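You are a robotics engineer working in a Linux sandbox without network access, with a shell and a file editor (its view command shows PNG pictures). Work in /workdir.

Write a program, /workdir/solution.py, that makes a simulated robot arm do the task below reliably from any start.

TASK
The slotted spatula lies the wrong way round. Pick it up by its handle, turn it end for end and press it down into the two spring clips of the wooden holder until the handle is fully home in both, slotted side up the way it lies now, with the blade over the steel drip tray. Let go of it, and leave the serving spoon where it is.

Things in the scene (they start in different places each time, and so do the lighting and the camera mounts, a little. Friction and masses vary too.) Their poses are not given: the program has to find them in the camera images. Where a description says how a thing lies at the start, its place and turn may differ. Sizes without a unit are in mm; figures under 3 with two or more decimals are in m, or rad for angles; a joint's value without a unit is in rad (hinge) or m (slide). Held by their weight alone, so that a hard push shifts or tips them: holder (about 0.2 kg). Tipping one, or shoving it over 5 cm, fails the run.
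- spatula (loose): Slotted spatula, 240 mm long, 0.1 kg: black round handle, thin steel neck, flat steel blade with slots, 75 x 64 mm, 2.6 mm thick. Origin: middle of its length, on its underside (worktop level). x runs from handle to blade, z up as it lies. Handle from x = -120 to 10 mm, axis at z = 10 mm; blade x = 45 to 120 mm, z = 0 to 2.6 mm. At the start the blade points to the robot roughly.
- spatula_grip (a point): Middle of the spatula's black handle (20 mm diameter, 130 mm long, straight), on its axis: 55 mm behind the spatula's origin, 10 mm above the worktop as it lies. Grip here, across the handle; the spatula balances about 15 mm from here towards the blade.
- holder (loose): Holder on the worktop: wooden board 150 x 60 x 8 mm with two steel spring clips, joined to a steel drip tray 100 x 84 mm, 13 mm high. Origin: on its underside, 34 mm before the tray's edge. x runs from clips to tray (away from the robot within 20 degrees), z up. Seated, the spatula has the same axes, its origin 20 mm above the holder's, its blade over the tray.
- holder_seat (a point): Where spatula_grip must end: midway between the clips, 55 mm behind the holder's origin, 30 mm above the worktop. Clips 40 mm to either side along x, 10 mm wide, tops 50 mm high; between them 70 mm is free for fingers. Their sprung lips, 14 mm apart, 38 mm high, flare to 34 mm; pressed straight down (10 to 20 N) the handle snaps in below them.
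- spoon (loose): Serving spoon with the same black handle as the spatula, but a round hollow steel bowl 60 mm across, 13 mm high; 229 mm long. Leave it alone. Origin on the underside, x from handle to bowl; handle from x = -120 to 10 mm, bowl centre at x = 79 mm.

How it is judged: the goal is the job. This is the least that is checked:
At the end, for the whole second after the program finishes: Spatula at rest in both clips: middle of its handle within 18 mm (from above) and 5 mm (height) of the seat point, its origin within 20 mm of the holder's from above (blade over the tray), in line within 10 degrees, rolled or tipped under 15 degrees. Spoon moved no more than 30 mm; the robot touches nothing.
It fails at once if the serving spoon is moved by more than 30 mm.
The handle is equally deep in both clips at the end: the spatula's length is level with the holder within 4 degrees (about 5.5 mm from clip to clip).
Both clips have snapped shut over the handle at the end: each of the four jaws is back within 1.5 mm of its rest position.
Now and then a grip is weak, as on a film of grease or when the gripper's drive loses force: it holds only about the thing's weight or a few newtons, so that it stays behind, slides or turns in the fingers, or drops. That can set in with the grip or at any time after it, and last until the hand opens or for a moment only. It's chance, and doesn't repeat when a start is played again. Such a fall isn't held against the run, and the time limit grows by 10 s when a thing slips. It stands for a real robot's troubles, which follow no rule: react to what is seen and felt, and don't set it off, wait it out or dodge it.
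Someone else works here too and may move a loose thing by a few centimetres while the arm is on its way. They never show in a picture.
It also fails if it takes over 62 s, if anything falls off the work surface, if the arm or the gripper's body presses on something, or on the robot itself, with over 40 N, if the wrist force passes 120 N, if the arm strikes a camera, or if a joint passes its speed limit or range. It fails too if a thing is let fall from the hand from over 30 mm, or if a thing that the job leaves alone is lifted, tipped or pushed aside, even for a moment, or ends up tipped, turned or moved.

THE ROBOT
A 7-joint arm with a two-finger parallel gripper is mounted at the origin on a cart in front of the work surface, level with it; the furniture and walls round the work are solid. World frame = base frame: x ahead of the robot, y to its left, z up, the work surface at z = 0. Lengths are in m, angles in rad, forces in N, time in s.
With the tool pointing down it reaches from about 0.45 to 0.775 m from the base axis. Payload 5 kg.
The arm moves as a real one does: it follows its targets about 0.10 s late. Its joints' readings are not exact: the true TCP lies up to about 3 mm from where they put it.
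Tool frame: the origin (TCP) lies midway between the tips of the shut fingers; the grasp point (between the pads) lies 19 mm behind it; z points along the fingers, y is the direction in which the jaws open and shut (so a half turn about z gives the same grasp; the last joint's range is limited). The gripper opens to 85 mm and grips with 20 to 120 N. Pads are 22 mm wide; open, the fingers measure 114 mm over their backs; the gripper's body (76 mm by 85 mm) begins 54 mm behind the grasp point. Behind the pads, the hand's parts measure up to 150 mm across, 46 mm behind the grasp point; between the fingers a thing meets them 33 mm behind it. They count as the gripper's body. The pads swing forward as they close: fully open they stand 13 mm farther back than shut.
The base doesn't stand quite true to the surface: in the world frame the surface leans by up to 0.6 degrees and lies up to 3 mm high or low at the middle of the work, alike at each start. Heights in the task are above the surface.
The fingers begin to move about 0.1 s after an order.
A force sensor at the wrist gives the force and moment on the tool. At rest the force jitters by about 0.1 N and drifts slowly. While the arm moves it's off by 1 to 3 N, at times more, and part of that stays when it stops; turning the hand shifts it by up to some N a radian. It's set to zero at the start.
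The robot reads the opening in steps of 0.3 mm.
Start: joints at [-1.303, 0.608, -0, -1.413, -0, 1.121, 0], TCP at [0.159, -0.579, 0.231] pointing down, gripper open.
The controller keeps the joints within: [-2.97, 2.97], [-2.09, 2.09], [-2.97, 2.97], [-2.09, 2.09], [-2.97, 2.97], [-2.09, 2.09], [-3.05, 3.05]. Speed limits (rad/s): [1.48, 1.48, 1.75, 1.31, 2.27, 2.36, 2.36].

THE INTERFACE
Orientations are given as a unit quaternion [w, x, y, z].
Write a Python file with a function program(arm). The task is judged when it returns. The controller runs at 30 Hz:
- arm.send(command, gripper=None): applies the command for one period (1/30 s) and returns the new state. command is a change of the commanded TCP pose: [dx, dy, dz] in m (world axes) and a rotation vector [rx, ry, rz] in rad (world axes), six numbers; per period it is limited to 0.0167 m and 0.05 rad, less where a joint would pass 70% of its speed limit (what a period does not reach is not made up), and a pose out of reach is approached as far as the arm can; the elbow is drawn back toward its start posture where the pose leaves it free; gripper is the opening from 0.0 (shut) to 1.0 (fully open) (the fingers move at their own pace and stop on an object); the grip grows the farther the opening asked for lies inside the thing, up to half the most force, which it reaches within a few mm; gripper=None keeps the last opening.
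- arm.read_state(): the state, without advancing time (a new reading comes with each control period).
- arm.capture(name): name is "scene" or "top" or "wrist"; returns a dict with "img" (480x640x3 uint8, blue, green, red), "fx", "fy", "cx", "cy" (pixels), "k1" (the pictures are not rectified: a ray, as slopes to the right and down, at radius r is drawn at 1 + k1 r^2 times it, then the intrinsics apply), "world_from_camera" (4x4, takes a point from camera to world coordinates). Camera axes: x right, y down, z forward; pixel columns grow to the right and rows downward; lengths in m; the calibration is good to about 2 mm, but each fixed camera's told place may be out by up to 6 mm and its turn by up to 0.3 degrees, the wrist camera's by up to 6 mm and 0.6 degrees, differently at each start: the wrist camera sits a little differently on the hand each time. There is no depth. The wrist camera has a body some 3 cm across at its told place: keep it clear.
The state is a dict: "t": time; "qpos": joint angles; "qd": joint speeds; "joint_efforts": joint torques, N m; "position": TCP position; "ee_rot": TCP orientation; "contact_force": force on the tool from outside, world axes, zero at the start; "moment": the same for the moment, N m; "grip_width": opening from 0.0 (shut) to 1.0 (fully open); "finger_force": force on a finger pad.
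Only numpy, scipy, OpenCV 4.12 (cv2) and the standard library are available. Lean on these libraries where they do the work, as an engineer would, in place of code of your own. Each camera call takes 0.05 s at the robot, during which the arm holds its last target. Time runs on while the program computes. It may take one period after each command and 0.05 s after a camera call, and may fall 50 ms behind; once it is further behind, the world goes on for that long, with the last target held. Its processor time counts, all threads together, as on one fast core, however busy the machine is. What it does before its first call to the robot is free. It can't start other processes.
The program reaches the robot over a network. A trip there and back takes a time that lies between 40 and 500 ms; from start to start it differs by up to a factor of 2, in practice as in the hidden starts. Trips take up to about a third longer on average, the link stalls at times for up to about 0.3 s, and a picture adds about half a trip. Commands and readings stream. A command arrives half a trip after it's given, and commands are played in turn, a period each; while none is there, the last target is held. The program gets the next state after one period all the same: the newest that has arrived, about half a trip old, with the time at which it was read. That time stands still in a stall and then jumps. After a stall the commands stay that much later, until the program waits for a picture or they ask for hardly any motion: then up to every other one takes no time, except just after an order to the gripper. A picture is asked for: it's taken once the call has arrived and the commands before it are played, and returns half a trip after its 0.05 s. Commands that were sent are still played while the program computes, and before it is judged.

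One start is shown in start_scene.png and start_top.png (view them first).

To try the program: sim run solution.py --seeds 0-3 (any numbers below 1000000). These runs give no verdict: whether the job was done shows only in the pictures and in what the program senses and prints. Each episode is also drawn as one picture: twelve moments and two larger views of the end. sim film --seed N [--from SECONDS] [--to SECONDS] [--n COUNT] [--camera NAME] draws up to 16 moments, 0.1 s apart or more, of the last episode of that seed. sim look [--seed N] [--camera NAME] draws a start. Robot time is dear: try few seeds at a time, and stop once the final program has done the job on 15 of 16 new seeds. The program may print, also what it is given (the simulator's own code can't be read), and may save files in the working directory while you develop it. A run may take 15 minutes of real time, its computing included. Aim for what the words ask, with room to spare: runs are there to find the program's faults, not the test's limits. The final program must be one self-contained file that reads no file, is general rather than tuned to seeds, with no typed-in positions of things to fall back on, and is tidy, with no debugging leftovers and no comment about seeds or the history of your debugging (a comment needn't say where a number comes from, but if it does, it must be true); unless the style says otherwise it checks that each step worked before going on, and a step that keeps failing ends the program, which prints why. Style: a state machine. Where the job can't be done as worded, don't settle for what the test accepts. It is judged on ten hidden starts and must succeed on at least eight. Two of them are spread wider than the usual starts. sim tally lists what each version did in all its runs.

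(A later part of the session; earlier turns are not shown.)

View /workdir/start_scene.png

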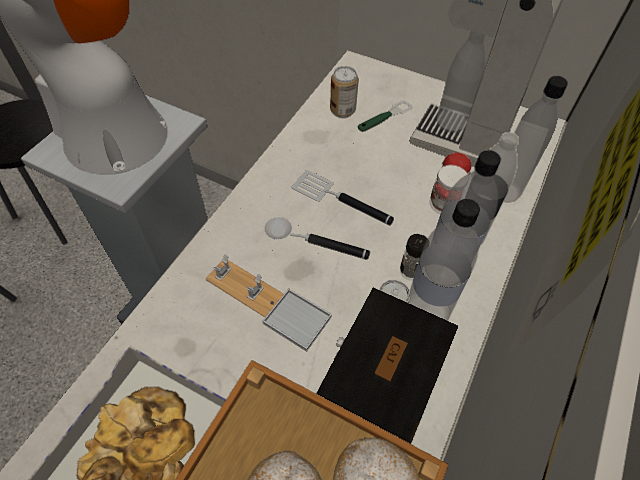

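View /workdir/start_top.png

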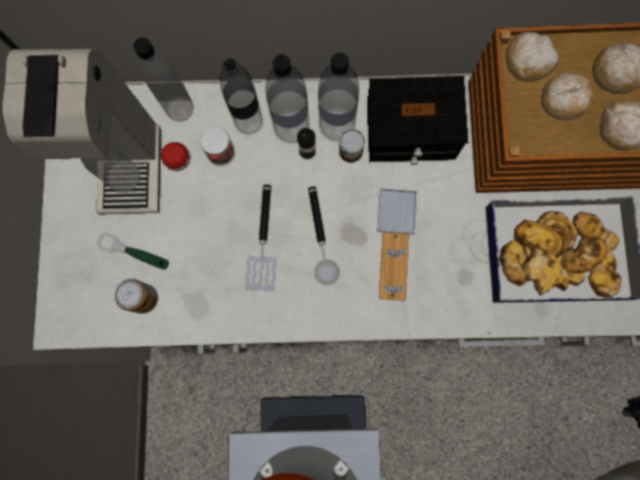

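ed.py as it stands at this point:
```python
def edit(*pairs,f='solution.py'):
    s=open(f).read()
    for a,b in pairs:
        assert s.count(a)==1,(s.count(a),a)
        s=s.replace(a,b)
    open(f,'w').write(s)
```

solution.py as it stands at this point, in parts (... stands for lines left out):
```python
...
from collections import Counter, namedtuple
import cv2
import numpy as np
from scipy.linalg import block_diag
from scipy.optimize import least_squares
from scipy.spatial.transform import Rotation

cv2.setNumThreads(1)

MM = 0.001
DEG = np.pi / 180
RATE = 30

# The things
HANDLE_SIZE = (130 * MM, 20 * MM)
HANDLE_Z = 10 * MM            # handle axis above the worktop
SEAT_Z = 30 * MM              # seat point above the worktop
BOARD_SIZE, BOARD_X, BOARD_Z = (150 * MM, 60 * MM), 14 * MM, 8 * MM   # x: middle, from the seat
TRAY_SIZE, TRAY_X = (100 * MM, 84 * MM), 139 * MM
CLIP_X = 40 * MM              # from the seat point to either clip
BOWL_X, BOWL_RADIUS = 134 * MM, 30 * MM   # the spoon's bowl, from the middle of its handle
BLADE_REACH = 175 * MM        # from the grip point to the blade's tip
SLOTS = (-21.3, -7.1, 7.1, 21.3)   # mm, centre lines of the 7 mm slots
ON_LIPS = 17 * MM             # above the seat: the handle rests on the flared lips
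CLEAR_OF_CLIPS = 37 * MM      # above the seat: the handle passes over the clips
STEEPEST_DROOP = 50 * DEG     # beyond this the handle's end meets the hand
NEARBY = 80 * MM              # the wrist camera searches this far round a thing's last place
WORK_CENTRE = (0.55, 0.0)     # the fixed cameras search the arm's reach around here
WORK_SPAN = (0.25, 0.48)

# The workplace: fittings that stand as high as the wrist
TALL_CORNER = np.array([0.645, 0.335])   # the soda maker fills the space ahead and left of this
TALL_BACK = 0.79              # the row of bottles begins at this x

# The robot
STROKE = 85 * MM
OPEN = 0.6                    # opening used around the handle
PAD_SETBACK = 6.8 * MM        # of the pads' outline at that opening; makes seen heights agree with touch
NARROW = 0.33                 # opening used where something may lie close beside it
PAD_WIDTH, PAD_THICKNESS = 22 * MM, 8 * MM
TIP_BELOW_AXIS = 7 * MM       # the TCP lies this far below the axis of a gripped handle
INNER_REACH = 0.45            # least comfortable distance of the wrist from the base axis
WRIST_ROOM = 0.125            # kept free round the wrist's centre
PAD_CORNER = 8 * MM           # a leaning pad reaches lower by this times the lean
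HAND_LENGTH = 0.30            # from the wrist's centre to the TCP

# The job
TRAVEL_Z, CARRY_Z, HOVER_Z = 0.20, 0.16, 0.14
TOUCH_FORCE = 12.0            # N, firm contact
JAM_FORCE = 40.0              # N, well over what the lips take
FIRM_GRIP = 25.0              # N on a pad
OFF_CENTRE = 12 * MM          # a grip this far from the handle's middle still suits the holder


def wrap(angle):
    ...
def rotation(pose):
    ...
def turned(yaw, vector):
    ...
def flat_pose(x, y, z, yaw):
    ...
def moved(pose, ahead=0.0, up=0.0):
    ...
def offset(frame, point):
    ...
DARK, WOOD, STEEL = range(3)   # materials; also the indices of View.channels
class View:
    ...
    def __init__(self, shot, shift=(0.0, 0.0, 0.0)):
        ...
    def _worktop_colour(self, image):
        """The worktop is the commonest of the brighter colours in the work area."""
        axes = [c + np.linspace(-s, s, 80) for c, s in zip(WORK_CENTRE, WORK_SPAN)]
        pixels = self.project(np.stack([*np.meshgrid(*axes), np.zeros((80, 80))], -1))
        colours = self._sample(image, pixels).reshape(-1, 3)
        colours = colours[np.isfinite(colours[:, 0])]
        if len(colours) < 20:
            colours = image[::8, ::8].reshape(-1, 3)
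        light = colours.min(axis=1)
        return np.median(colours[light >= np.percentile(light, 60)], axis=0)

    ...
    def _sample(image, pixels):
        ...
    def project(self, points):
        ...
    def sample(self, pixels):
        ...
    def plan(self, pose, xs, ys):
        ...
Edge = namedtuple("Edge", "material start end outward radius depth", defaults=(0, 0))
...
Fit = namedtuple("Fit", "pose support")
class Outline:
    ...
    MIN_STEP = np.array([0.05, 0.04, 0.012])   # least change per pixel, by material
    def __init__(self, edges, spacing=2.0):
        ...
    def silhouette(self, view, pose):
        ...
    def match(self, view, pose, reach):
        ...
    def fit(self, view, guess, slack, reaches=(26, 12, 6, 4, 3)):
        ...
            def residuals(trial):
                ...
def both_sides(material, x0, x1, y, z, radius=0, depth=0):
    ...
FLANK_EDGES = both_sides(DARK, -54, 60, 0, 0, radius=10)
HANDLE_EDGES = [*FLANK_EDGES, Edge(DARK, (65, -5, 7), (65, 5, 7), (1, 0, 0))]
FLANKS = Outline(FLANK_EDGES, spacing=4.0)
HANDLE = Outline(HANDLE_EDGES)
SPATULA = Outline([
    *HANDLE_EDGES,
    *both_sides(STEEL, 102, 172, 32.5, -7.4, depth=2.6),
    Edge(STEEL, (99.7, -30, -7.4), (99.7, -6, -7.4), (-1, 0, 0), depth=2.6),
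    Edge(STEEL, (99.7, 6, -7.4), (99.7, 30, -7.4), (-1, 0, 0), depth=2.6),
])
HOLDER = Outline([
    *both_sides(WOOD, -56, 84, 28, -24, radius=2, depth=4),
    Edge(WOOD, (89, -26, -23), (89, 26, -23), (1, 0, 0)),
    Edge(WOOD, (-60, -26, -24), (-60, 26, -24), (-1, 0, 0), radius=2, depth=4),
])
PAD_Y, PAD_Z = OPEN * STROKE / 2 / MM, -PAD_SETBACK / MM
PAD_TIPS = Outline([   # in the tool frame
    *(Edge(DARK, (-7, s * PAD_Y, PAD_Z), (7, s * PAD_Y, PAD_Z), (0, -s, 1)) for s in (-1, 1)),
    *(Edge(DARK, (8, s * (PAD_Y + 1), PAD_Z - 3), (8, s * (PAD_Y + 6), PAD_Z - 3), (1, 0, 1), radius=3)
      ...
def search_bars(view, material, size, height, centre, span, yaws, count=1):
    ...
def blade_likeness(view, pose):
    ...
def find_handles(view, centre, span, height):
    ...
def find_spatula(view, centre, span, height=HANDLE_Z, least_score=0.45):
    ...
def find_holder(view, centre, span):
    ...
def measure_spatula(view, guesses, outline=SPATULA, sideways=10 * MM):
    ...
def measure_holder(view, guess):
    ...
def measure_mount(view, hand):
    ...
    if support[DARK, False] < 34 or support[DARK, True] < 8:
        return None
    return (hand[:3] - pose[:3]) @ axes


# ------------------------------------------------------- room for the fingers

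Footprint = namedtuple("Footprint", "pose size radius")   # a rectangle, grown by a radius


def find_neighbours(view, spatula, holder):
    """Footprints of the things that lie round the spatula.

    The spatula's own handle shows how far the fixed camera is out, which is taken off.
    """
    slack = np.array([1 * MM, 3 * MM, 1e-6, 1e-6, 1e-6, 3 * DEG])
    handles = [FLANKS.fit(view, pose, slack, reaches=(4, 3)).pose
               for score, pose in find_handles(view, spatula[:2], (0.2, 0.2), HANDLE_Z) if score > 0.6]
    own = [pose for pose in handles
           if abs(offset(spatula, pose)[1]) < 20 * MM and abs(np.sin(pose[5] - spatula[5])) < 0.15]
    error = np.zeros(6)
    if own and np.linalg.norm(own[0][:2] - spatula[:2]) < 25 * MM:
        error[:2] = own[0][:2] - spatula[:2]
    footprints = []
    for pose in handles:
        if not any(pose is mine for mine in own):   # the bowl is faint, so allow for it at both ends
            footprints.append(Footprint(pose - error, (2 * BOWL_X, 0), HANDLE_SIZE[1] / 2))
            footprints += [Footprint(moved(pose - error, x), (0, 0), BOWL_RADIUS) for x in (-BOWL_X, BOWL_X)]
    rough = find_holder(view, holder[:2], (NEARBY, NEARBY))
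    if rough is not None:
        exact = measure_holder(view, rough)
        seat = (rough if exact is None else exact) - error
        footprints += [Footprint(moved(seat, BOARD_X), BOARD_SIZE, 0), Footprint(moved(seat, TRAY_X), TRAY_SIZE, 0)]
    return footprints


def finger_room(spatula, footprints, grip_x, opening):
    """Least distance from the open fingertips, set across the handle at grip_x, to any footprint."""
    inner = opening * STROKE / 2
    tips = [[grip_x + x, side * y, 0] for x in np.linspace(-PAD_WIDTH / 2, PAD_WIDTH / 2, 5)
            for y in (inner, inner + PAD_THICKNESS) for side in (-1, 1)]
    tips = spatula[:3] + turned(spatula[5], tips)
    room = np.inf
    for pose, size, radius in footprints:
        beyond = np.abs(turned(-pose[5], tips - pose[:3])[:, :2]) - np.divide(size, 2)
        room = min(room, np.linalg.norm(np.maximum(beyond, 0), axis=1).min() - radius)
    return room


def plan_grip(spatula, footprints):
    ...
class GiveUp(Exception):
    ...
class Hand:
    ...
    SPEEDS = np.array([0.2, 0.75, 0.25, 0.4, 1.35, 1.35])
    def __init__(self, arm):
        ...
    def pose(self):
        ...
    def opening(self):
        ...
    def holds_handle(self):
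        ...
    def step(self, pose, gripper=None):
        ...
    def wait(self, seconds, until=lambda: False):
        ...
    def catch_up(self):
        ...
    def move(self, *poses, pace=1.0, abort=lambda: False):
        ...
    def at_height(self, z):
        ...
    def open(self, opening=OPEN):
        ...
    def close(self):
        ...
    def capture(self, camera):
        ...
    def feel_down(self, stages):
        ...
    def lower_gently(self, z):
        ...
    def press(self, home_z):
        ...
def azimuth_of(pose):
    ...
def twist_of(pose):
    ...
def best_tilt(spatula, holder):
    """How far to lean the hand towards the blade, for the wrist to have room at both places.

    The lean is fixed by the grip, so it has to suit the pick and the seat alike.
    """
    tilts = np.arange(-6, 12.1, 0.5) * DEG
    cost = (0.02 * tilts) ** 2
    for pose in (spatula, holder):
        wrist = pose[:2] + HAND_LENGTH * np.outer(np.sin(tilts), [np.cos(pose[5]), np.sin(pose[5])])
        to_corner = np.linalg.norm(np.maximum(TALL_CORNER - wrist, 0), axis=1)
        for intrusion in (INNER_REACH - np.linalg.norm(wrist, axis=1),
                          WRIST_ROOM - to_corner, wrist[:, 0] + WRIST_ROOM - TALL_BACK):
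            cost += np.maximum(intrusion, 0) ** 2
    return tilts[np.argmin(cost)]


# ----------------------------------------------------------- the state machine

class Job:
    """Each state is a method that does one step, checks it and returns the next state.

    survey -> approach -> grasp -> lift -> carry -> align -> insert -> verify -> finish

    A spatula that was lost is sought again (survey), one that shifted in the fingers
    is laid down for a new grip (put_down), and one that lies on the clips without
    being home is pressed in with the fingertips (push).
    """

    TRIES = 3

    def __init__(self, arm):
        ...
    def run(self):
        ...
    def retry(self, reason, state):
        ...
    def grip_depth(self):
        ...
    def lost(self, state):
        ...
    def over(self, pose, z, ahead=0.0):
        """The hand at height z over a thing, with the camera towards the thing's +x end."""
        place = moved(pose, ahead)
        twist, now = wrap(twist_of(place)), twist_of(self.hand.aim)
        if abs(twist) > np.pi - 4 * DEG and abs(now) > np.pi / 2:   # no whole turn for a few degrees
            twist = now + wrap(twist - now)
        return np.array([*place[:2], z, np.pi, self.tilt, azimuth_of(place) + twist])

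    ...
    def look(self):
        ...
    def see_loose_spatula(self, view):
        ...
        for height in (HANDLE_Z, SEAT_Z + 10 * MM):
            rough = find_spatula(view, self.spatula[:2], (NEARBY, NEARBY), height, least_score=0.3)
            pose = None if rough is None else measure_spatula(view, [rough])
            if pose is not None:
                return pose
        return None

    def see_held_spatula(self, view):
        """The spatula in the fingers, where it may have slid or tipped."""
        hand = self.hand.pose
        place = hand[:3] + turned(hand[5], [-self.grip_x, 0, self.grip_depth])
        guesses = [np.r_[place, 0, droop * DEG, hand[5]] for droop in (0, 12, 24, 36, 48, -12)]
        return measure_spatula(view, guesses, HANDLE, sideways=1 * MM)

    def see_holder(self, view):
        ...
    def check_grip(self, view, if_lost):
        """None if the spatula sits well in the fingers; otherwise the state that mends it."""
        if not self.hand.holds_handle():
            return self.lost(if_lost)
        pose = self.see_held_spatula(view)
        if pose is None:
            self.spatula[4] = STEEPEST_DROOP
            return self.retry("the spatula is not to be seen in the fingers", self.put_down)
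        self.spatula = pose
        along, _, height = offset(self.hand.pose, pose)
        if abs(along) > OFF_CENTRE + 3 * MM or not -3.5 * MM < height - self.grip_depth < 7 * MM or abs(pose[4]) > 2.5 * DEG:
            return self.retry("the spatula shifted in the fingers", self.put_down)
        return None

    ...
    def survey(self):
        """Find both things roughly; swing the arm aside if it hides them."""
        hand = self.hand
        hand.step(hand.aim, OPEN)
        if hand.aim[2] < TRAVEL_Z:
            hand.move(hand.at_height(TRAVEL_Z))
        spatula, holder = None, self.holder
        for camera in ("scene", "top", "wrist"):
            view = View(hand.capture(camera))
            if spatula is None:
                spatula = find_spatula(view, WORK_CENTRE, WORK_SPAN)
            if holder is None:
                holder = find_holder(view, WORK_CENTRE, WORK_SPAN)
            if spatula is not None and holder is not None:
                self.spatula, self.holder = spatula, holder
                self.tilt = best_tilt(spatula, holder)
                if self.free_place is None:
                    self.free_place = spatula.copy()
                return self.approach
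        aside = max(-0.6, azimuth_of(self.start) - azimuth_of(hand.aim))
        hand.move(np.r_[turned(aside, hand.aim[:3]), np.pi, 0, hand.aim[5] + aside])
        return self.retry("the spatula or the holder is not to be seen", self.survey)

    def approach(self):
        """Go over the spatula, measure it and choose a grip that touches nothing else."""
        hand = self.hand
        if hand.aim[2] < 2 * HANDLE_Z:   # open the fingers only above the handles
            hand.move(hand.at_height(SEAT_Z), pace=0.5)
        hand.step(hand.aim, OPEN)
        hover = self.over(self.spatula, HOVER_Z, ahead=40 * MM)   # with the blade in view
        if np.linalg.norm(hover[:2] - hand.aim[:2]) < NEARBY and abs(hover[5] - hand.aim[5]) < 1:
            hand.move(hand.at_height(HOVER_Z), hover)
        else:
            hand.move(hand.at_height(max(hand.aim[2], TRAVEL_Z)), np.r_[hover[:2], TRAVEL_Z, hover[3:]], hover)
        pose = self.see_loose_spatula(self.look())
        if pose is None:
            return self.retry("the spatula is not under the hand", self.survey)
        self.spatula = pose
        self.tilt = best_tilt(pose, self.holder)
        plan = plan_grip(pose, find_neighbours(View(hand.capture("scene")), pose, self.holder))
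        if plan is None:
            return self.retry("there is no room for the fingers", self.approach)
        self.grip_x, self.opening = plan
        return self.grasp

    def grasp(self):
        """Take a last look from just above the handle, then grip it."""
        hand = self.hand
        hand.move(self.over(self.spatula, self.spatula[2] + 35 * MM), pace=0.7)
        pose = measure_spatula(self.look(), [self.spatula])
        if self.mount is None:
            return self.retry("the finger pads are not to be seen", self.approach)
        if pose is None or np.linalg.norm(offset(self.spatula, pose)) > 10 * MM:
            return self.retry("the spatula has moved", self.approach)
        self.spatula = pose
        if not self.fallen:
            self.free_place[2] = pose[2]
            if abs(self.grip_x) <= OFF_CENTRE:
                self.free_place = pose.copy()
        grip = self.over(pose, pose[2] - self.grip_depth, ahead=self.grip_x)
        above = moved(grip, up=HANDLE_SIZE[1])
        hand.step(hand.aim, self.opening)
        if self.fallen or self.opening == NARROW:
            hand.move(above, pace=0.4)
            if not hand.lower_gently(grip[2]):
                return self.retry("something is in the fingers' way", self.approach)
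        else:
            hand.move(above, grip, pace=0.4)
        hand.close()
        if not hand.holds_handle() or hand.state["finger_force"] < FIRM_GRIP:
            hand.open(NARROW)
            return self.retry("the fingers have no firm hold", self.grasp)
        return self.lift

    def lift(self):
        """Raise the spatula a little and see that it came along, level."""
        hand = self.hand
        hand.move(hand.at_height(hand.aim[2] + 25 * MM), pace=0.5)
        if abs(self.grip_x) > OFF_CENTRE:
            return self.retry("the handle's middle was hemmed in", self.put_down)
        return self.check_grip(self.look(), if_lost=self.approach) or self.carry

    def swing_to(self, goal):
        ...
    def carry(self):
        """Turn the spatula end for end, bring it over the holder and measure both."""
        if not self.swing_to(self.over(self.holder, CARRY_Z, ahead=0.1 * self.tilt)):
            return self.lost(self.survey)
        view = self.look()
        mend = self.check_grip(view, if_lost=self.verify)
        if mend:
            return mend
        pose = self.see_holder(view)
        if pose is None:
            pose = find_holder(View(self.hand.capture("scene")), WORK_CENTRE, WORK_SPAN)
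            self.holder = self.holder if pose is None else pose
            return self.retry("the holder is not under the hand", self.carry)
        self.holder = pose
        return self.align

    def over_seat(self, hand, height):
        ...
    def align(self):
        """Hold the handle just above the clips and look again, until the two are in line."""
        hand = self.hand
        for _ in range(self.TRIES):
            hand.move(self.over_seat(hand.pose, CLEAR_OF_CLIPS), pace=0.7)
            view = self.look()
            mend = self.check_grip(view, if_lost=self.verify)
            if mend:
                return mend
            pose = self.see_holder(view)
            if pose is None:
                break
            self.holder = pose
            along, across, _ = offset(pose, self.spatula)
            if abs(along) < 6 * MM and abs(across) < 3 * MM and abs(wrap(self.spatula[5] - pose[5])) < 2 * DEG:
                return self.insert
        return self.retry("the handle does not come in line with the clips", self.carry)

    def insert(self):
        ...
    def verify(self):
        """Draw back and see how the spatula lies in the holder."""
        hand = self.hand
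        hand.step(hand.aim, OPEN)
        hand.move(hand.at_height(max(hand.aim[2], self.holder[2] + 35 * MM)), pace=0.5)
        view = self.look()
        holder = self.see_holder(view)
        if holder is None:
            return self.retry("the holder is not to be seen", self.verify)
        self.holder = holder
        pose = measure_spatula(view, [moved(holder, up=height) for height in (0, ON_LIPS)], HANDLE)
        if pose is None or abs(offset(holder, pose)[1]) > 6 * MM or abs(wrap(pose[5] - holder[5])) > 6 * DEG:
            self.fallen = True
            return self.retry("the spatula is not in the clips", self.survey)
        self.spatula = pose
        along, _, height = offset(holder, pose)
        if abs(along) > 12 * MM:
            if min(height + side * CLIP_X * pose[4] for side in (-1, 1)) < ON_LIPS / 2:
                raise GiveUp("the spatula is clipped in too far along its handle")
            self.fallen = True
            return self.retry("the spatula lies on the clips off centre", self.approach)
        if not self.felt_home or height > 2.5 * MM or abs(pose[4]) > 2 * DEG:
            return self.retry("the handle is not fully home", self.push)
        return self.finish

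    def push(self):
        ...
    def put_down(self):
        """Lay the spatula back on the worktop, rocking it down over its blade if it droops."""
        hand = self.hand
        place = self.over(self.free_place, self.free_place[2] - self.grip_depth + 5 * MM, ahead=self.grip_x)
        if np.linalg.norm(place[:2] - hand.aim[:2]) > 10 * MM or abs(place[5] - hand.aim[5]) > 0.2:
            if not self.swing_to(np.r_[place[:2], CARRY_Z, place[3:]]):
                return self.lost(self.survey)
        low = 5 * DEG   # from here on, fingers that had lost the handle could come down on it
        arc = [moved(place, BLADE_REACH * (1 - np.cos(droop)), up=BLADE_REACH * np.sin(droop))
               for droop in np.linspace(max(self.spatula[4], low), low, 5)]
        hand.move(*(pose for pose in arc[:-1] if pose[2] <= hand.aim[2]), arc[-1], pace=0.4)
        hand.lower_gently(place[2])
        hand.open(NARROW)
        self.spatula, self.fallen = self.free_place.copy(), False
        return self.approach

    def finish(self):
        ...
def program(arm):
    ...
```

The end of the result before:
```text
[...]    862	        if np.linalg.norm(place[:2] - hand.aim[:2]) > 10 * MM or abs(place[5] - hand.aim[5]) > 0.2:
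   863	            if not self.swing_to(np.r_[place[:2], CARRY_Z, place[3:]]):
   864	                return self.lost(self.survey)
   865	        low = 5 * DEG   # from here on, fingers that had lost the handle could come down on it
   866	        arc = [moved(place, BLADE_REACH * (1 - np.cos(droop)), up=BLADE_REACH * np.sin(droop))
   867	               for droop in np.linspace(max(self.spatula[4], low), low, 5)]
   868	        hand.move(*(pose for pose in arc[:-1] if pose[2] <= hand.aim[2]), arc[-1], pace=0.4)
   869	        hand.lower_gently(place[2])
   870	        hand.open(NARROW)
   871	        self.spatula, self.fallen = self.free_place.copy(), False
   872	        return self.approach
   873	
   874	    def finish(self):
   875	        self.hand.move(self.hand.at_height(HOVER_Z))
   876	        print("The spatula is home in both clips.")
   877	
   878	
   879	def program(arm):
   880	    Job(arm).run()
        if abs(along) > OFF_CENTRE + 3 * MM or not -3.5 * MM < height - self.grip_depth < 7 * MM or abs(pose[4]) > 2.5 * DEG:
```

```bash
cd /workdir; python3 - <<'E'
from ed import edit
s=open('solution.py').read()
a=s.index("    footprints = []\n"); b=s.index("def finger_room")
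s=s[:a]+'''    footprints = []
    for pose in handles:
        if not any(pose is mine for mine in own):   # the bowl is faint, so allow for it at both ends
            footprints.append(Footprint(pose - error, (2 * BOWL_X, 0), HANDLE_Z, 2 * HANDLE_Z))
            footprints += [Footprint(moved(pose - error, x), (0, 0), BOWL_RADIUS, BOWL_Z)
                           for x in (-BOWL_X, BOWL_X)]
    rough = find_holder(view, holder[:2], (NEARBY, NEARBY))
    if rough is not None:
        exact = measure_holder(view, rough)
        seat = (rough if exact is None else exact) - error
        footprints += [Footprint(moved(seat, x), size, 0, top) for x, size, top in (
            (BOARD_X, BOARD_SIZE, BOARD_Z), (TRAY_X, TRAY_SIZE, TRAY_Z),
            (CLIP_X, CLIP_SIZE, CLIP_Z), (-CLIP_X, CLIP_SIZE, CLIP_Z))]
    return [footprint for footprint in footprints if footprint.top > spatula[2] - 2 * TIP_BELOW_AXIS]


'''+s[b:]
a=s.index("# The things"); b=s.index("# The workplace")
s=s[:a]+'''# The things.  X is a part's middle, measured from the grip or seat point; Z is its top.
HANDLE_SIZE = (130 * MM, 20 * MM)
HANDLE_Z = 10 * MM            # the handle's axis above the worktop, and its radius
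BLADE_REACH = 175 * MM        # from the grip point to the blade's tip
SLOTS = (-21.3, -7.1, 7.1, 21.3)   # mm, centre lines of the 7 mm slots
BOWL_RADIUS, BOWL_X, BOWL_Z = 30 * MM, 134 * MM, 13 * MM
BOARD_SIZE, BOARD_X, BOARD_Z = (150 * MM, 60 * MM), 14 * MM, 8 * MM
TRAY_SIZE, TRAY_X, TRAY_Z = (100 * MM, 84 * MM), 139 * MM, 13 * MM
CLIP_SIZE, CLIP_X, CLIP_Z = (10 * MM, 38 * MM), 40 * MM, 50 * MM
SEAT_Z = 30 * MM              # the seat point above the worktop
ON_LIPS = 17 * MM             # above the seat: the handle meets the flared lips
CLEAR_OF_CLIPS = 37 * MM      # above the seat: the handle passes over the clips

'''+s[b:]
open('solution.py','w').write(s)
edit(
('"pose size radius")   # a rectangle, grown by a radius','"pose size radius top")   # a rectangle, grown by a radius'),
("for pose, size, radius in footprints","for pose, size, radius, _ in footprints"),
("Footprints of the things that lie round the spatula.","Footprints of the things round the spatula that stand high enough to meet the fingers."),
("# The workplace: fittings that stand as high as the wrist\n","# The workplace: the area to search, and fixed fittings that stand as high as the wrist\nWORK_CENTRE, WORK_SPAN = (0.55, 0.0), (0.25, 0.48)\n"),
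("TOUCH_FORCE = 12.0 ","NEARBY = 80 * MM              # how far round its last place a thing is sought\nSTEEPEST_DROOP = 50 * DEG     # about where the handle's end meets the hand\nTOUCH_FORCE = 12.0 "),
("PAD_SETBACK = 6.8 * MM        # of the pads' outline at that opening; makes seen heights agree with touch\nNARROW = 0.33                 # opening used where something may lie close beside it\n","NARROW = 0.33                 # opening used where something lies close beside it\nPAD_SETBACK = 6.8 * MM        # of the pads' outline when OPEN; makes seen heights agree with touch\n"),
("The worktop is the commonest of the brighter colours in the work area.","The worktop makes up most of the brighter part of the work area."),
("np.pi - 4 * DEG","np.pi - 7 * DEG"),
('''        if abs(along) > OFF_CENTRE + 3 * MM or not -3.5 * MM < height - self.grip_depth < 7 * MM or abs(pose[4]) > 2.5 * DEG:
''','''        slid = abs(along) > OFF_CENTRE + 3 * MM or not -3.5 * MM < height - self.grip_depth < 7 * MM
        if slid or abs(pose[4]) > 2.5 * DEG:
'''),
('''        if not self.swing_to(self.over(self.holder, CARRY_Z, ahead=0.1 * self.tilt)):
''','''        ahead = 100 * MM * self.tilt   # a leaning camera looks farther back
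        if not self.swing_to(self.over(self.holder, CARRY_Z, ahead)):
'''),
('''        place = self.over(self.free_place, self.free_place[2] - self.grip_depth + 5 * MM, ahead=self.grip_x)
''','''        height = self.free_place[2] - self.grip_depth + 5 * MM
        place = self.over(self.free_place, height, ahead=self.grip_x)
'''),
('''            hand.move(hand.at_height(max(hand.aim[2], TRAVEL_Z)), np.r_[hover[:2], TRAVEL_Z, hover[3:]], hover)
''','''            hand.move(hand.at_height(max(hand.aim[2], TRAVEL_Z)), moved(hover, up=TRAVEL_Z - HOVER_Z), hover)
'''),
('''    A spatula that was lost is sought again (survey), one that shifted in the fingers
    is laid down for a new grip (put_down), and one that lies on the clips without
    being home is pressed in with the fingertips (push).''','''    A spatula that was lost is sought again (approach, survey or verify).  One that
    shifted in the fingers, or had to be taken by an end of its handle, is laid down
    for a new grip (put_down).  One that lies on the clips without being home is
    pressed in with the fingertips (push).'''),
)
E
cat > x_o.txt <<'E'
def extra(job,rec):
    f=job.insert; n=[0]; h=job.hand; p=h.press; ap=job.approach
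    def insert():
        n[0]+=1
        if n[0]==1:
            job.holder=moved(job.holder,.017); h.press=lambda z:False
        r=f(); h.press=p; return r
    job.insert=insert
    ov=job.over
    def over(pose,z,ahead=0.):
        r=ov(pose,z,ahead)
        if twist_of(r)<-2.9 and n[0]==0: r[5]+=2*np.pi
        return r
    job.over=over
E
cat solution.py harness.txt x_o.txt > dev.py; sim run dev.py --seeds 107 | cut -c1-200; sim tally | tail -2; sed -n 275,625p solution.py
```

```text
seed 107: ran (36.22 s, 3.48 s of it while the program computed)
  peaks (forces smoothed over 0.04 s; joint_speed as a share of its limit): {'wrist_N': 7.15, 'joint_speed': 0.5}
  printed:
      0.5 survey   w=51.0 ff=0 sp=[ 652.  -33.   10.    0.    0. -180.] q7=-0.00 ho=[ 458.2 -149.2   30.     0.     0.     9. ] tilt=0.0
       room 7 [np.float64(24.9), np.float64(16.5), np.float64(14.3), np.float64(14.2), np.float64(14.9)]
      6.0 approach w=51.0 ff=0 sp=[ 651.5  -27.5   11.4   -0.1   -0.3 -177.5] q7=-2.88 grip=0,0.33 mount=[ 0.6 -2.  -4.2]
     12.3 grasp    w=17.6 ff=59 sp=[ 651.4  -27.9   11.7   -0.3   -0.  -177.5] q7=-2.90
     13.4 lift     w=17.6 ff=59 inhand=[-0.1  0.4  6.2] [ 0.  -0.3 -0. ]
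     17.0 carry    w=17.6 ff=59 inhand=[-0.3  0.3  6.9] [0.  0.5 0.1] ho=[ 456.4 -139.1   30.     8.7]
     18.6 align    w=17.6 ff=59 inhand=[-0.2  0.5  6.4] [ 0.  -0.4 -0.1] ho=[ 455.9 -139.6   30.     8.7] rel=[ 0.6  0.5 36.5] [ 0.  -0.3 -0.1]
     20.7 insert   w=50.5 ff=0
    21.8 s: the spatula is not in the clips; going to survey.
     21.8 verify   w=51.0 ff=0 ho=[ 455.7 -139.7   30.     8.8] rel=[ 0.8  0.6 36.5] [ 0.  -0.4 -0.2]
    26.3 s: the spatula or the holder is not to be seen; going to survey.
     26.3 survey   w=51.0 ff=0 sp=[ 456.4 -139.    66.5    0.    -0.4    8.6] q7=-0.53 ho=[ 455.7 -139.7   30.    -0.    -0.     8.8] tilt=0.0
    29.4 s: the spatula or the holder is not to be seen; going to survey.
     29.4 survey   w=51.0 ff=0 sp=[ 456.4 -139.    66.5    0.    -0.4    8.6] q7=-0.55 ho=[ 455.7 -139.7   30.    -0.    -0.     8.8] tilt=0.0
    32.0 s: the spatula or the holder is not to be seen; going to survey.
     32.0 survey   w=51.0 ff=0 sp=[ 456.4 -139.    66.5    0.    -0.4    8.6] q7=-0.53 ho=[ 455.7 -139.7   30.    -0.    -0.     8.8] tilt=0.0
    Giving up: the spatula or the holder is not to be seen.
    saved 27
seed 107 drawn, picture: /workdir/pics/film_28_107.png
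1 run
version 16, dev.py: 1 runs, on seeds 107; peak wrist force 7 N, highest fall 0 mm, largest shift of a thing to be left alone 0 mm
The program as it stands hasn't run.
        scores.append(cv2.matchTemplate(evidence, kernel.astype(np.float32), cv2.TM_CCORR))
    best, best_yaw = np.max(scores, axis=0), np.argmax(scores, axis=0)
    bars = []
    for _ in range(count):
        _, score, _, (col, row) = cv2.minMaxLoc(best)
        if score < 0.4:
            break
        bars.append((score, flat_pose(centre[0] + xs[col + half], centre[1] + ys[row + half],
                                      height, yaws[best_yaw[row, col]])))
        cv2.circle(best, (col, row), int(40 * MM / cell), 0, -1)
    return bars


def blade_likeness(view, pose):
    """How well the handle's head matches the slotted blade; 0 if it is more like the spoon."""
    x, y = np.meshgrid(np.arange(84, 191, 1.5), np.arange(-52.5, 53, 1.5))
    blade = (np.abs(y) < 32) & (x > 100) & (x < 175)
    for slot in SLOTS:
        blade &= ~((np.abs(y - slot) < 3.5) & (x > 110) & (x < 167))
    bowl = np.hypot(x - 134, y) < 30
    seen = view.plan(moved(pose, up=-8 * MM), x[0, 4:-4] * MM, y[7:-7, 0] * MM)[..., STEEL]
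    # Leave out dark things with their blurred rims, and what lies outside the picture.
    visible = cv2.erode((np.nan_to_num(seen, nan=1.0) < 0.7).astype(np.uint8), np.ones((9, 9)))
    if visible.mean() < 0.2:
        return 0.0
    blade_score, bowl_score = (
        np.nan_to_num(cv2.matchTemplate(cv2.GaussianBlur(shape.astype(np.float32), (0, 0), 1.2),
                                        np.nan_to_num(seen), cv2.TM_CCOEFF_NORMED,
                                        mask=visible.astype(np.float32)), posinf=0).max()
        for shape in (blade, bowl))
    return blade_score if blade_score > bowl_score else 0.0


def find_handles(view, centre, span, height):
    return search_bars(view, DARK, HANDLE_SIZE, height, centre, span, np.arange(0, 180, 4) * DEG, count=5)


def find_spatula(view, centre, span, height=HANDLE_Z, least_score=0.45):
    """Rough pose of the handle that carries the blade, or None."""
    best, highest = None, least_score
    for handle_score, handle in find_handles(view, centre, span, height):
        for pose in (handle, handle - [0, 0, 0, 0, 0, np.pi]):
            score = handle_score * blade_likeness(view, pose)
            if score > highest:
                best, highest = pose, score
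    return best


def find_holder(view, centre, span):
    """Rough pose of the holder, from its wooden board, or None."""
    boards = search_bars(view, WOOD, BOARD_SIZE, BOARD_Z, centre, span, np.arange(-48, 49, 3) * DEG)
    if not boards:
        return None
    _, board = boards[0]
    return moved(board, -BOARD_X, up=SEAT_Z - BOARD_Z)


def measure_spatula(view, guesses, outline=SPATULA, sideways=10 * MM):
    """Exact pose of the spatula near one of some guesses, or None.

    Over the holder only the HANDLE outline will do: the tray's edges are too like the blade's.
    """
    slack = np.array([10 * MM, sideways, 10 * MM, 1 * DEG, 5 * DEG, sideways / (100 * MM)])
    best, most = None, 36
    for guess in guesses:
        pose, support = outline.fit(view, guess, slack)
        if support[DARK, False] > most and support[DARK, True] >= 4:
            best, most = pose, support[DARK, False]
        if most >= 48:
            break
    return best


def measure_holder(view, guess):
    """Exact pose of the holder near a guess, or None."""
    level = flat_pose(*guess[:3], guess[5])
    pose, support = HOLDER.fit(view, level, np.array([10 * MM] * 2 + [4 * MM, 0.1 * DEG, 0.1 * DEG, 5 * DEG]))
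    return pose if support[WOOD, False] >= 50 and support[WOOD, True] >= 8 else None


def measure_mount(view, hand):
    """How far the wrist camera sits from its told place (tool frame), or None."""
    axes = rotation(hand)
    shifts = [axes @ [x, y, 0] * MM for x in range(-9, 10, 3) for y in range(-9, 10, 3)]
    guesses = [hand + np.r_[shift, 0, 0, 0] for shift in shifts]
    guess = max(guesses, key=lambda pose: PAD_TIPS.match(view, pose, 6)[-1].sum())
    pose, support = PAD_TIPS.fit(view, guess, np.array([8 * MM] * 3 + [1e-6] * 3), reaches=(10, 5, 3))
    if support[DARK, False] < 34 or support[DARK, True] < 8:
        return None
    return (hand[:3] - pose[:3]) @ axes


# ------------------------------------------------------- room for the fingers

Footprint = namedtuple("Footprint", "pose size radius top")   # a rectangle, grown by a radius


def find_neighbours(view, spatula, holder):
    """Footprints of the things round the spatula that stand high enough to meet the fingers.

    The spatula's own handle shows how far the fixed camera is out, which is taken off.
    """
    slack = np.array([1 * MM, 3 * MM, 1e-6, 1e-6, 1e-6, 3 * DEG])
    handles = [FLANKS.fit(view, pose, slack, reaches=(4, 3)).pose
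               for score, pose in find_handles(view, spatula[:2], (0.2, 0.2), HANDLE_Z) if score > 0.6]
    own = [pose for pose in handles
           if abs(offset(spatula, pose)[1]) < 20 * MM and abs(np.sin(pose[5] - spatula[5])) < 0.15]
    error = np.zeros(6)
    if own and np.linalg.norm(own[0][:2] - spatula[:2]) < 25 * MM:
        error[:2] = own[0][:2] - spatula[:2]
    footprints = []
    for pose in handles:
        if not any(pose is mine for mine in own):   # the bowl is faint, so allow for it at both ends
            footprints.append(Footprint(pose - error, (2 * BOWL_X, 0), HANDLE_Z, 2 * HANDLE_Z))
            footprints += [Footprint(moved(pose - error, x), (0, 0), BOWL_RADIUS, BOWL_Z)
                           for x in (-BOWL_X, BOWL_X)]
    rough = find_holder(view, holder[:2], (NEARBY, NEARBY))
    if rough is not None:
        exact = measure_holder(view, rough)
        seat = (rough if exact is None else exact) - error
        footprints += [Footprint(moved(seat, x), size, 0, top) for x, size, top in (
            (BOARD_X, BOARD_SIZE, BOARD_Z), (TRAY_X, TRAY_SIZE, TRAY_Z),
            (CLIP_X, CLIP_SIZE, CLIP_Z), (-CLIP_X, CLIP_SIZE, CLIP_Z))]
    return [footprint for footprint in footprints if footprint.top > spatula[2] - 2 * TIP_BELOW_AXIS]


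def finger_room(spatula, footprints, grip_x, opening):
    """Least distance from the open fingertips, set across the handle at grip_x, to any footprint."""
    inner = opening * STROKE / 2
    tips = [[grip_x + x, side * y, 0] for x in np.linspace(-PAD_WIDTH / 2, PAD_WIDTH / 2, 5)
            for y in (inner, inner + PAD_THICKNESS) for side in (-1, 1)]
    tips = spatula[:3] + turned(spatula[5], tips)
    room = np.inf
    for pose, size, radius, _ in footprints:
        beyond = np.abs(turned(-pose[5], tips - pose[:3])[:, :2]) - np.divide(size, 2)
        room = min(room, np.linalg.norm(np.maximum(beyond, 0), axis=1).min() - radius)
    return room


def plan_grip(spatula, footprints):
    """(grip_x, opening) as near the handle's middle as leaves the fingers room, or None."""
    if finger_room(spatula, footprints, 0, OPEN) > 12 * MM:
        return 0.0, OPEN
    near, far = np.array([0, 6, 12, -6, -12]) * MM, np.array([25, -25, 38, -38, 50, -50]) * MM
    for margin, places in ((8 * MM, near), (4 * MM, near), (5 * MM, far), (1 * MM, [*near, *far])):
        for grip_x in places:
            if finger_room(spatula, footprints, grip_x, NARROW) > margin:
                return grip_x, NARROW
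    return None


# ------------------------------------------------------------------- the arm

class GiveUp(Exception):
    """The job cannot go on."""


class Hand:
    """Moves the hand and reads its senses.  Its pose has roll pi: the tool points down."""

    # Highest speeds of radius, azimuth, height, tilt, twist and yaw
    SPEEDS = np.array([0.2, 0.75, 0.25, 0.4, 1.35, 1.35])

    def __init__(self, arm):
        self.arm = arm
        self.state = arm.read_state()
        self.aim = np.array([0, 0, 0, np.pi, 0, self.state["qpos"][0] - self.state["qpos"][6]])
        self.aim = self.pose

    @property
    def pose(self):
        angles = Rotation.from_quat(self.state["ee_rot"], scalar_first=True).as_euler("xyz")
        return np.r_[self.state["position"], self.aim[3:] + wrap(angles - self.aim[3:])]

    @property
    def opening(self):
        return self.state["grip_width"]

    def holds_handle(self):
        return 10 * MM < self.opening * STROKE < 26 * MM

    def step(self, pose, gripper=None):
        turn = Rotation.from_matrix(rotation(pose) @ rotation(self.aim).T).as_rotvec()
        self.state = self.arm.send(np.r_[pose[:3] - self.aim[:3], turn], gripper)
        self.aim = pose

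    def wait(self, seconds, until=lambda: False):
        for _ in range(round(seconds * RATE)):
            if until():
                return True
            self.step(self.aim)
        return False

    def catch_up(self):
        """Wait until the readings show the hand at the height it is aimed at."""
        self.wait(1.5, until=lambda: abs(self.pose[2] - self.aim[2]) < 1 * MM)

    def move(self, *poses, pace=1.0, abort=lambda: False):
        """Pass through poses on arcs round the base, with the corners rounded off."""
        x, y, z, _, tilt, yaw = np.array([self.aim, *poses]).T
        azimuth = np.arctan2(y, x)
        knots = np.c_[np.hypot(x, y), azimuth, z, tilt, yaw - azimuth, yaw]
        legs = np.max(np.abs(np.diff(knots, axis=0)) / (self.SPEEDS * pace), axis=1) + 1e-3
        times = np.r_[0, np.cumsum(legs)]
        blend = 9
        ticks = np.arange(2 - blend, times[-1] * RATE + blend + 1) / RATE
        path = np.array([np.convolve(np.interp(ticks, times, column), np.ones(blend) / blend, "valid")
                         for column in knots.T]).T
        for radius, azimuth, z, tilt, _, yaw in path:
            self.step(np.array([radius * np.cos(azimuth), radius * np.sin(azimuth), z, np.pi, tilt, yaw]))
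            if abort():
                return False
        return True

    def at_height(self, z):
        return np.r_[self.aim[:2], z, self.aim[3:]]

    def open(self, opening=OPEN):
        self.step(self.aim, opening)
        if not self.wait(3, until=lambda: abs(self.opening - opening) < 0.03):
            raise GiveUp("the fingers do not open")

    def close(self):
        """Close the fingers and wait until they have stopped."""
        self.step(self.aim, 0.0)
        self.wait(3, until=lambda: self.opening < 0.3)
        stopped = self.state["t"] + 0.25
        self.wait(1.5, until=lambda: self.state["t"] > stopped)

    def capture(self, camera):
        """Take a picture at rest.  If the arm fell short of its aim, go on from where it is."""
        self.wait(0.2)
        shot = self.arm.capture(camera)
        self.state = self.arm.read_state()
        miss = np.abs(self.pose - self.aim)
        if miss[:3].max() > 1.5 * MM or miss[3:].max() > 0.5 * DEG:
            self.aim = self.pose
        return shot

    def feel_down(self, stages):
        """Lower the hand through stages of (height, lead, force limit).

        Returns the number of the stage in which a force stopped it, or None.  The arm
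        is stiff and its readings come late, so the aim never runs more than `lead`
        ahead of the last reading, which bounds the force.
        """
        self.catch_up()
        unloaded = self.state["contact_force"][2]
        for number, (height, lead, limit) in enumerate(stages):
            for _ in range(10 * RATE):
                if self.state["contact_force"][2] - unloaded > limit:
                    return number
                if self.pose[2] < height + 0.7 * MM:
                    break
                z = max(self.aim[2] - 0.5 * MM, self.pose[2] - lead, height)
                self.step(self.at_height(min(z, self.aim[2])))
        return None

    def lower_gently(self, z):
        """True if the hand gets down to height z without meeting anything."""
        return self.feel_down([(z, 2 * MM, TOUCH_FORCE)]) is None

    def press(self, home_z):
        """Push the handle past the lips; True if it then meets the saddles near `home_z`."""
        return self.feel_down([(home_z + 1.5 * MM, 3 * MM, JAM_FORCE),
                               (home_z - 4 * MM, 1 * MM, TOUCH_FORCE)]) == 1


def azimuth_of(pose):
    return np.arctan2(pose[1], pose[0])


def twist_of(pose):
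    """Yaw relative to the arm's plane.  The last joint supplies it, helped by the elbow near pi."""
    return pose[5] - azimuth_of(pose)


def best_tilt(spatula, holder):
    """How far to lean the hand towards the blade, for the wrist to have room at both places.

    The lean is fixed by the grip, so it has to suit the pick and the seat alike.
    """
    tilts = np.arange(-6, 12.1, 0.5) * DEG
    cost = (0.02 * tilts) ** 2
    for pose in (spatula, holder):
        wrist = pose[:2] + HAND_LENGTH * np.outer(np.sin(tilts), [np.cos(pose[5]), np.sin(pose[5])])
        to_corner = np.linalg.norm(np.maximum(TALL_CORNER - wrist, 0), axis=1)
        for intrusion in (INNER_REACH - np.linalg.norm(wrist, axis=1),
                          WRIST_ROOM - to_corner, wrist[:, 0] + WRIST_ROOM - TALL_BACK):
            cost += np.maximum(intrusion, 0) ** 2
    return tilts[np.argmin(cost)]


# ----------------------------------------------------------- the state machine

class Job:
    """Each state is a method that does one step, checks it and returns the next state.

    survey -> approach -> grasp -> lift -> carry -> align -> insert -> verify -> finish

    A spatula that was lost is sought again (approach, survey or verify).  One that
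    shifted in the fingers, or had to be taken by an end of its handle, is laid down
    for a new grip (put_down).  One that lies on the clips without being home is
    pressed in with the fingertips (push).
    """

    TRIES = 3

    def __init__(self, arm):
        self.hand = Hand(arm)
        self.start = self.hand.aim
        self.spatula = self.holder = None   # poses as last seen
        self.free_place = None              # a pose of the spatula on the worktop with room round it
        self.grip_x, self.opening = 0.0, OPEN   # where and how wide the fingers take the handle
        self.mount = None                   # the wrist camera's offset from its told place
        self.tilt = 0.0                     # the hand's lean along the handle
        self.fallen = False                 # whether the spatula may have landed beside something
        self.felt_home = False              # whether the last press ended on the clips' saddles
        self.failures = Counter()

    def run(self):
        state = self.survey
        try:
            while state is not None:
                state = state()
        except GiveUp as reason:
            print(f"Giving up: {reason}.")
        self.hand.wait(0.2)

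    def retry(self, reason, state):
        self.failures[reason] += 1
        if self.failures[reason] > self.TRIES:
            raise GiveUp(reason)
        print(f"{self.hand.state['t']:.1f} s: {reason}; going to {state.__name__}.")
        return state

    @property
    def grip_depth(self):
        return TIP_BELOW_AXIS - PAD_CORNER * abs(self.tilt)

    def lost(self, state):
        self.fallen = self.fallen or self.hand.pose[2] > SEAT_Z + 10 * MM
        return self.retry("the spatula slipped out of the fingers", state)

    def over(self, pose, z, ahead=0.0):
        """The hand at height z over a thing, with the camera towards the thing's +x end."""
        place = moved(pose, ahead)
        twist, now = wrap(twist_of(place)), twist_of(self.hand.aim)
        if abs(twist) > np.pi - 7 * DEG and abs(now) > np.pi / 2:   # no whole turn for a few degrees
            twist = now + wrap(twist - now)
        return np.array([*place[:2], z, np.pi, self.tilt, azimuth_of(place) + twist])
```

```bash
cd /workdir; python3 - <<'E'
from ed import edit
edit(
("        self.grip_x, self.opening = 0.0, OPEN ","        self.other_handles = []             # poses of the handles that are not the spatula's\n        self.lies_flat = True               # whether it was last seen whole and flat on the worktop\n        self.grip_x, self.opening = 0.0, OPEN "),
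('''        self.fallen = self.fallen or self.hand.pose[2] > SEAT_Z + 10 * MM
''','''        hand = self.hand.pose
        if hand[2] > SEAT_Z + 10 * MM:
            self.spatula, self.fallen = flat_pose(*hand[:2], HANDLE_Z, hand[5]), True
'''),
('''    def see_held_spatula(''','''    def see_fallen_handle(self, view):
        """The spatula by its handle alone, for when its blade is lost against the tray."""
        for _, rough in find_handles(view, self.spatula[:2], (NEARBY, NEARBY), SEAT_Z):
            if any(same_handle(rough, other) for other in self.other_handles):
                continue
            rough[5] = self.spatula[5] + wrap(2 * (rough[5] - self.spatula[5])) / 2
            pose = measure_spatula(view, [moved(rough, up=up * MM) for up in (0, 17, -17)], HANDLE)
            if pose is not None and not any(same_handle(pose, other) for other in self.other_handles):
                return pose
        return None

    def see_held_spatula('''),
('''def find_spatula(''','''def same_handle(pose, other):
    """Whether two rough poses lie along one and the same handle."""
    along, across, _ = np.abs(offset(pose, other))
    return along < HANDLE_SIZE[0] and across < HANDLE_SIZE[1] and abs(np.sin(pose[5] - other[5])) < 0.2


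def find_spatula('''),
('''    own = [pose for pose in handles
           if abs(offset(spatula, pose)[1]) < 20 * MM and abs(np.sin(pose[5] - spatula[5])) < 0.15]
''','''    own = [pose for pose in handles if same_handle(spatula, pose)]
'''),
("if not any(pose is mine for mine in own):","if not same_handle(spatula, pose):"),
('''                    self.free_place = spatula.copy()
                return self.approach
''','''                    self.free_place = spatula.copy()
                    handles = find_handles(view, WORK_CENTRE, WORK_SPAN, HANDLE_Z)
                    self.other_handles = [pose for _, pose in handles if not same_handle(spatula, pose)]
                return self.approach
        reason = "the spatula or the holder is not to be seen"
        if self.fallen and not self.failures[reason]:
            return self.retry(reason, self.approach)   # look closely where it fell
'''),
('''self.retry("the spatula or the holder is not to be seen", self.survey)''','''self.retry(reason, self.survey)'''),
('''        pose = self.see_loose_spatula(self.look())
''','''        view = self.look()
        pose = self.see_loose_spatula(view)
        self.lies_flat = not self.fallen or (pose is not None and pose[2] < self.free_place[2] + 5 * MM)
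        if pose is None and self.fallen:
            pose = self.see_fallen_handle(view)
'''),
("measure_spatula(self.look(), [self.spatula])","measure_spatula(self.look(), [self.spatula], SPATULA if self.lies_flat else HANDLE)"),
('''        if abs(self.grip_x) > OFF_CENTRE:
            return self.retry("the handle's middle was hemmed in", self.put_down)''','''        if abs(self.grip_x) > OFF_CENTRE or not self.lies_flat:
            return self.retry("the spatula could not be gripped squarely", self.put_down)'''),
("or had to be taken by an end of its handle, is laid down","or could not be gripped squarely, is laid down"),
('''        pose = measure_spatula(view, [moved(holder, up=height) for height in (0, ON_LIPS)], HANDLE)
''','''        guesses = [holder] + [moved(holder, ahead * MM, up=ON_LIPS) for ahead in (0, 10, -10)]
        pose = measure_spatula(view, guesses, HANDLE)
'''),
('''            self.fallen = True
            return self.retry("the spatula is not in the clips", self.survey)''','''            self.spatula, self.fallen = holder.copy(), True
            return self.retry("the spatula is not in the clips", self.approach)'''),
)
E
sed -i '/ov=job.over/,$d' x_o.txt
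cat solution.py harness.txt x_o.txt > dev.py; sim run dev.py --seeds 107 | cut -c1-170
(cat solution.py harness.txt x_c.txt; echo "TAG='align';AT=2;DUR=12;LOOSE=.3") > dev.py; sim run dev.py --seeds 116 | cut -c1-170;sim tally | tail -3
```

```text
seed 107: ran (62.58 s, 2.81 s of it while the program computed)
  peaks (forces smoothed over 0.04 s; joint_speed as a share of its limit): {'wrist_N': 35.46, 'joint_speed': 0.57}
  printed:
      0.5 survey   w=51.0 ff=0 sp=[ 652.  -33.   10.    0.    0. -180.] q7=-0.00 ho=[ 458.2 -149.2   30.     0.     0.     9. ] tilt=0.0
       room 7 [np.float64(27.0), np.float64(17.9), np.float64(14.3), np.float64(14.4), np.float64(14.7)]
      5.5 approach w=51.0 ff=0 sp=[ 651.1  -28.6   10.4   -0.    -0.5 -177.5] q7=2.97 grip=0,0.33 mount=[ 0.6 -2.  -4.1]
     11.7 grasp    w=17.6 ff=59 sp=[ 651.   -28.8   10.8   -0.1   -0.1 -177.5] q7=2.94
     12.8 lift     w=17.6 ff=59 inhand=[-0.1  0.4  6.2] [ 0.  -0.3 -0. ]
     16.8 carry    w=17.6 ff=59 inhand=[-0.2  0.4  6.3] [ 0.  -0.2  0. ] ho=[ 456.9 -138.3   31.2    8.8]
     18.3 align    w=17.6 ff=59 inhand=[-0.2  0.4  6.3] [ 0.  -0.5  0. ] ho=[ 456.2 -139.    30.4    8.7] rel=[ 0.7  0.7 37.7] [ 0.  -0.5  0. ]
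     20.4 insert   w=50.5 ff=0
    21.5 s: the spatula lies on the clips off centre; going to approach.
     21.5 verify   w=51.0 ff=0 ho=[ 456.  -139.5   30.2    8.8] rel=[17.3 -0.4 17.5] [ 0.  -0.4 -0.1]
       room 2 [np.float64(17.2), np.float64(18.8), np.float64(6.8), np.float64(0.0), np.float64(0.0)]
     23.9 approach w=51.0 ff=0 sp=[ 473.5 -137.3   47.1   -0.    -0.3    8.7] q7=-0.35 grip=0,0.6 mount=[ 0.6 -2.  -4.1]
     30.2 grasp    w=17.4 ff=60 sp=[ 473.2 -137.3   47.7   -0.    -0.3    8.8] q7=-0.42
    30.7 s: the spatula could not be gripped squarely; going to put_down.
     30.7 lift     w=17.4 ff=59 inhand=[ 0.1 -0.  -5.5] [-0.  -0.3 -0. ]
     38.9 put_down w=25.6 ff=0
       room 7 [np.float64(25.8), np.float64(16.8), np.float64(13.6), np.float64(13.6), np.float64(14.1)]
     41.6 approach w=51.0 ff=0 sp=[ 650.5  -29.7   10.5    0.    -0.5 -177.8] q7=2.90 grip=0,0.33 mount=[ 0.6 -2.  -4.1]
     47.8 grasp    w=17.6 ff=59 sp=[ 650.3  -29.9   10.7   -0.2   -0.1 -177.8] q7=2.90
     48.9 lift     w=17.6 ff=59 inhand=[-0.1  0.4  6.2] [ 0.  -0.4 -0. ]
     52.9 carry    w=17.6 ff=59 inhand=[-0.3  0.3  6.7] [0.  0.  0.1] ho=[ 456.9 -138.    30.6    8.7]
     54.5 align    w=17.6 ff=59 inhand=[-0.2  0.4  6.4] [ 0.  -0.5  0. ] ho=[ 456.2 -138.7   30.4    8.7] rel=[ 0.8  0.7 36.9] [ 0.  -0.5 -0.1]
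       press True end above -1.1 19.6:0 19.0:0 18.5:1 16.8:-0 15.9:2 14.7:9 13.4:11 12.5:11 11.2:11 10.1:10 8.9:8 7.7:6 6.5:4 5.2:2 4.1:0 2.7:-2 1.7:-1 1.5:-1 1.0:-1 0.5:
     58.9 insert   w=49.4 ff=0
     60.2 verify   w=51.0 ff=0 ho=[ 456.1 -138.5   30.2    9. ] rel=[ 0.3 -0.2 -0.3] [ 0.  -0.6 -0.1]
    The spatula is home in both clips.
     60.9 finish   w=51.0 ff=0
    saved 28
seed 107 drawn, picture: /workdir/pics/film_29_107.png
1 run
seed 116: ran (22.51 s, 0.93 s of it while the program computed)
  peaks (forces smoothed over 0.04 s; joint_speed as a share of its limit): {'wrist_N': 25.74, 'joint_speed': 0.52}
  printed:
      0.4 survey   w=51.6 ff=0 sp=[604.  48.  10.   0.   0. 172.] q7=-0.00 ho=[ 488.5 -147.6   30.     0.     0.    15. ] tilt=0.0
       room 7 [np.float64(76.5), np.float64(81.7), np.float64(86.8), np.float64(92.4), np.float64(98.0)]
      5.7 approach w=51.0 ff=0 sp=[611.7  49.6   9.7  -0.3  -0.8 170.2] q7=-2.64 grip=0,0.6 mount=[-4.6  2.6 -3.6]
      8.6 grasp    w=17.6 ff=59 sp=[611.3  48.9  10.4  -0.6  -0.6 170.2] q7=-2.76
      9.6 lift     w=17.6 ff=59 inhand=[-0.4  0.5  6.8] [ 0.   0.3 -0. ]
     12.9 carry    w=17.6 ff=59 inhand=[-0.5  0.5  7. ] [ 0.   0.4 -0.1] ho=[ 495.2 -144.1   31.    15.4]
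    14.3 s: the spatula slipped out of the fingers; going to verify.
     14.3 align    w=0.0 ff=0 inhand=[  0.   0. -51.] [0. 0. 0.] ho=[ 495.2 -144.1   31.    15.4] rel=[  0.5  -0.5 -21. ] [ 0.  -0.   0.1]
    15.2 s: the handle is not fully home; going to push.
     15.2 verify   w=51.0 ff=0 ho=[ 494.2 -143.5   29.9   15.4] rel=[-5.7  0.2 -1.2] [ 0.  -0.2 -0. ]
       press True end above -0.7 8.2:0 6.8:-0 5.7:0 4.9:0 4.3:0 4.0:0 3.9:1 3.8:0 3.8:0 3.8:1 3.7:1 3.5:1 3.2:1 2.7:0 2.3:0 1.9:-0 1.7:0 1.6:0 1.5:0 1.5:0 1.5:1 1.4:1 1.3
     19.2 push     w=50.5 ff=0
     20.1 verify   w=51.0 ff=0 ho=[ 494.3 -143.2   30.1   15.4] rel=[-5.6  0.1 -1. ] [ 0.  -0.3 -0. ]
    The spatula is home in both clips.
     20.9 finish   w=51.0 ff=0
    saved 29
seed 116 drawn, picture: /workdir/pics/film_30_116.png
1 run
version 17, dev.py: 1 runs, on seeds 107; peak wrist force 36 N, highest fall 1 mm, largest shift of a thing to be left alone 0 mm
version 18, dev.py: 1 runs, on seeds 116; peak wrist force 26 N, highest fall 99 mm, largest shift of a thing to be left alone 0 mm
The program as it stands hasn't run.
```

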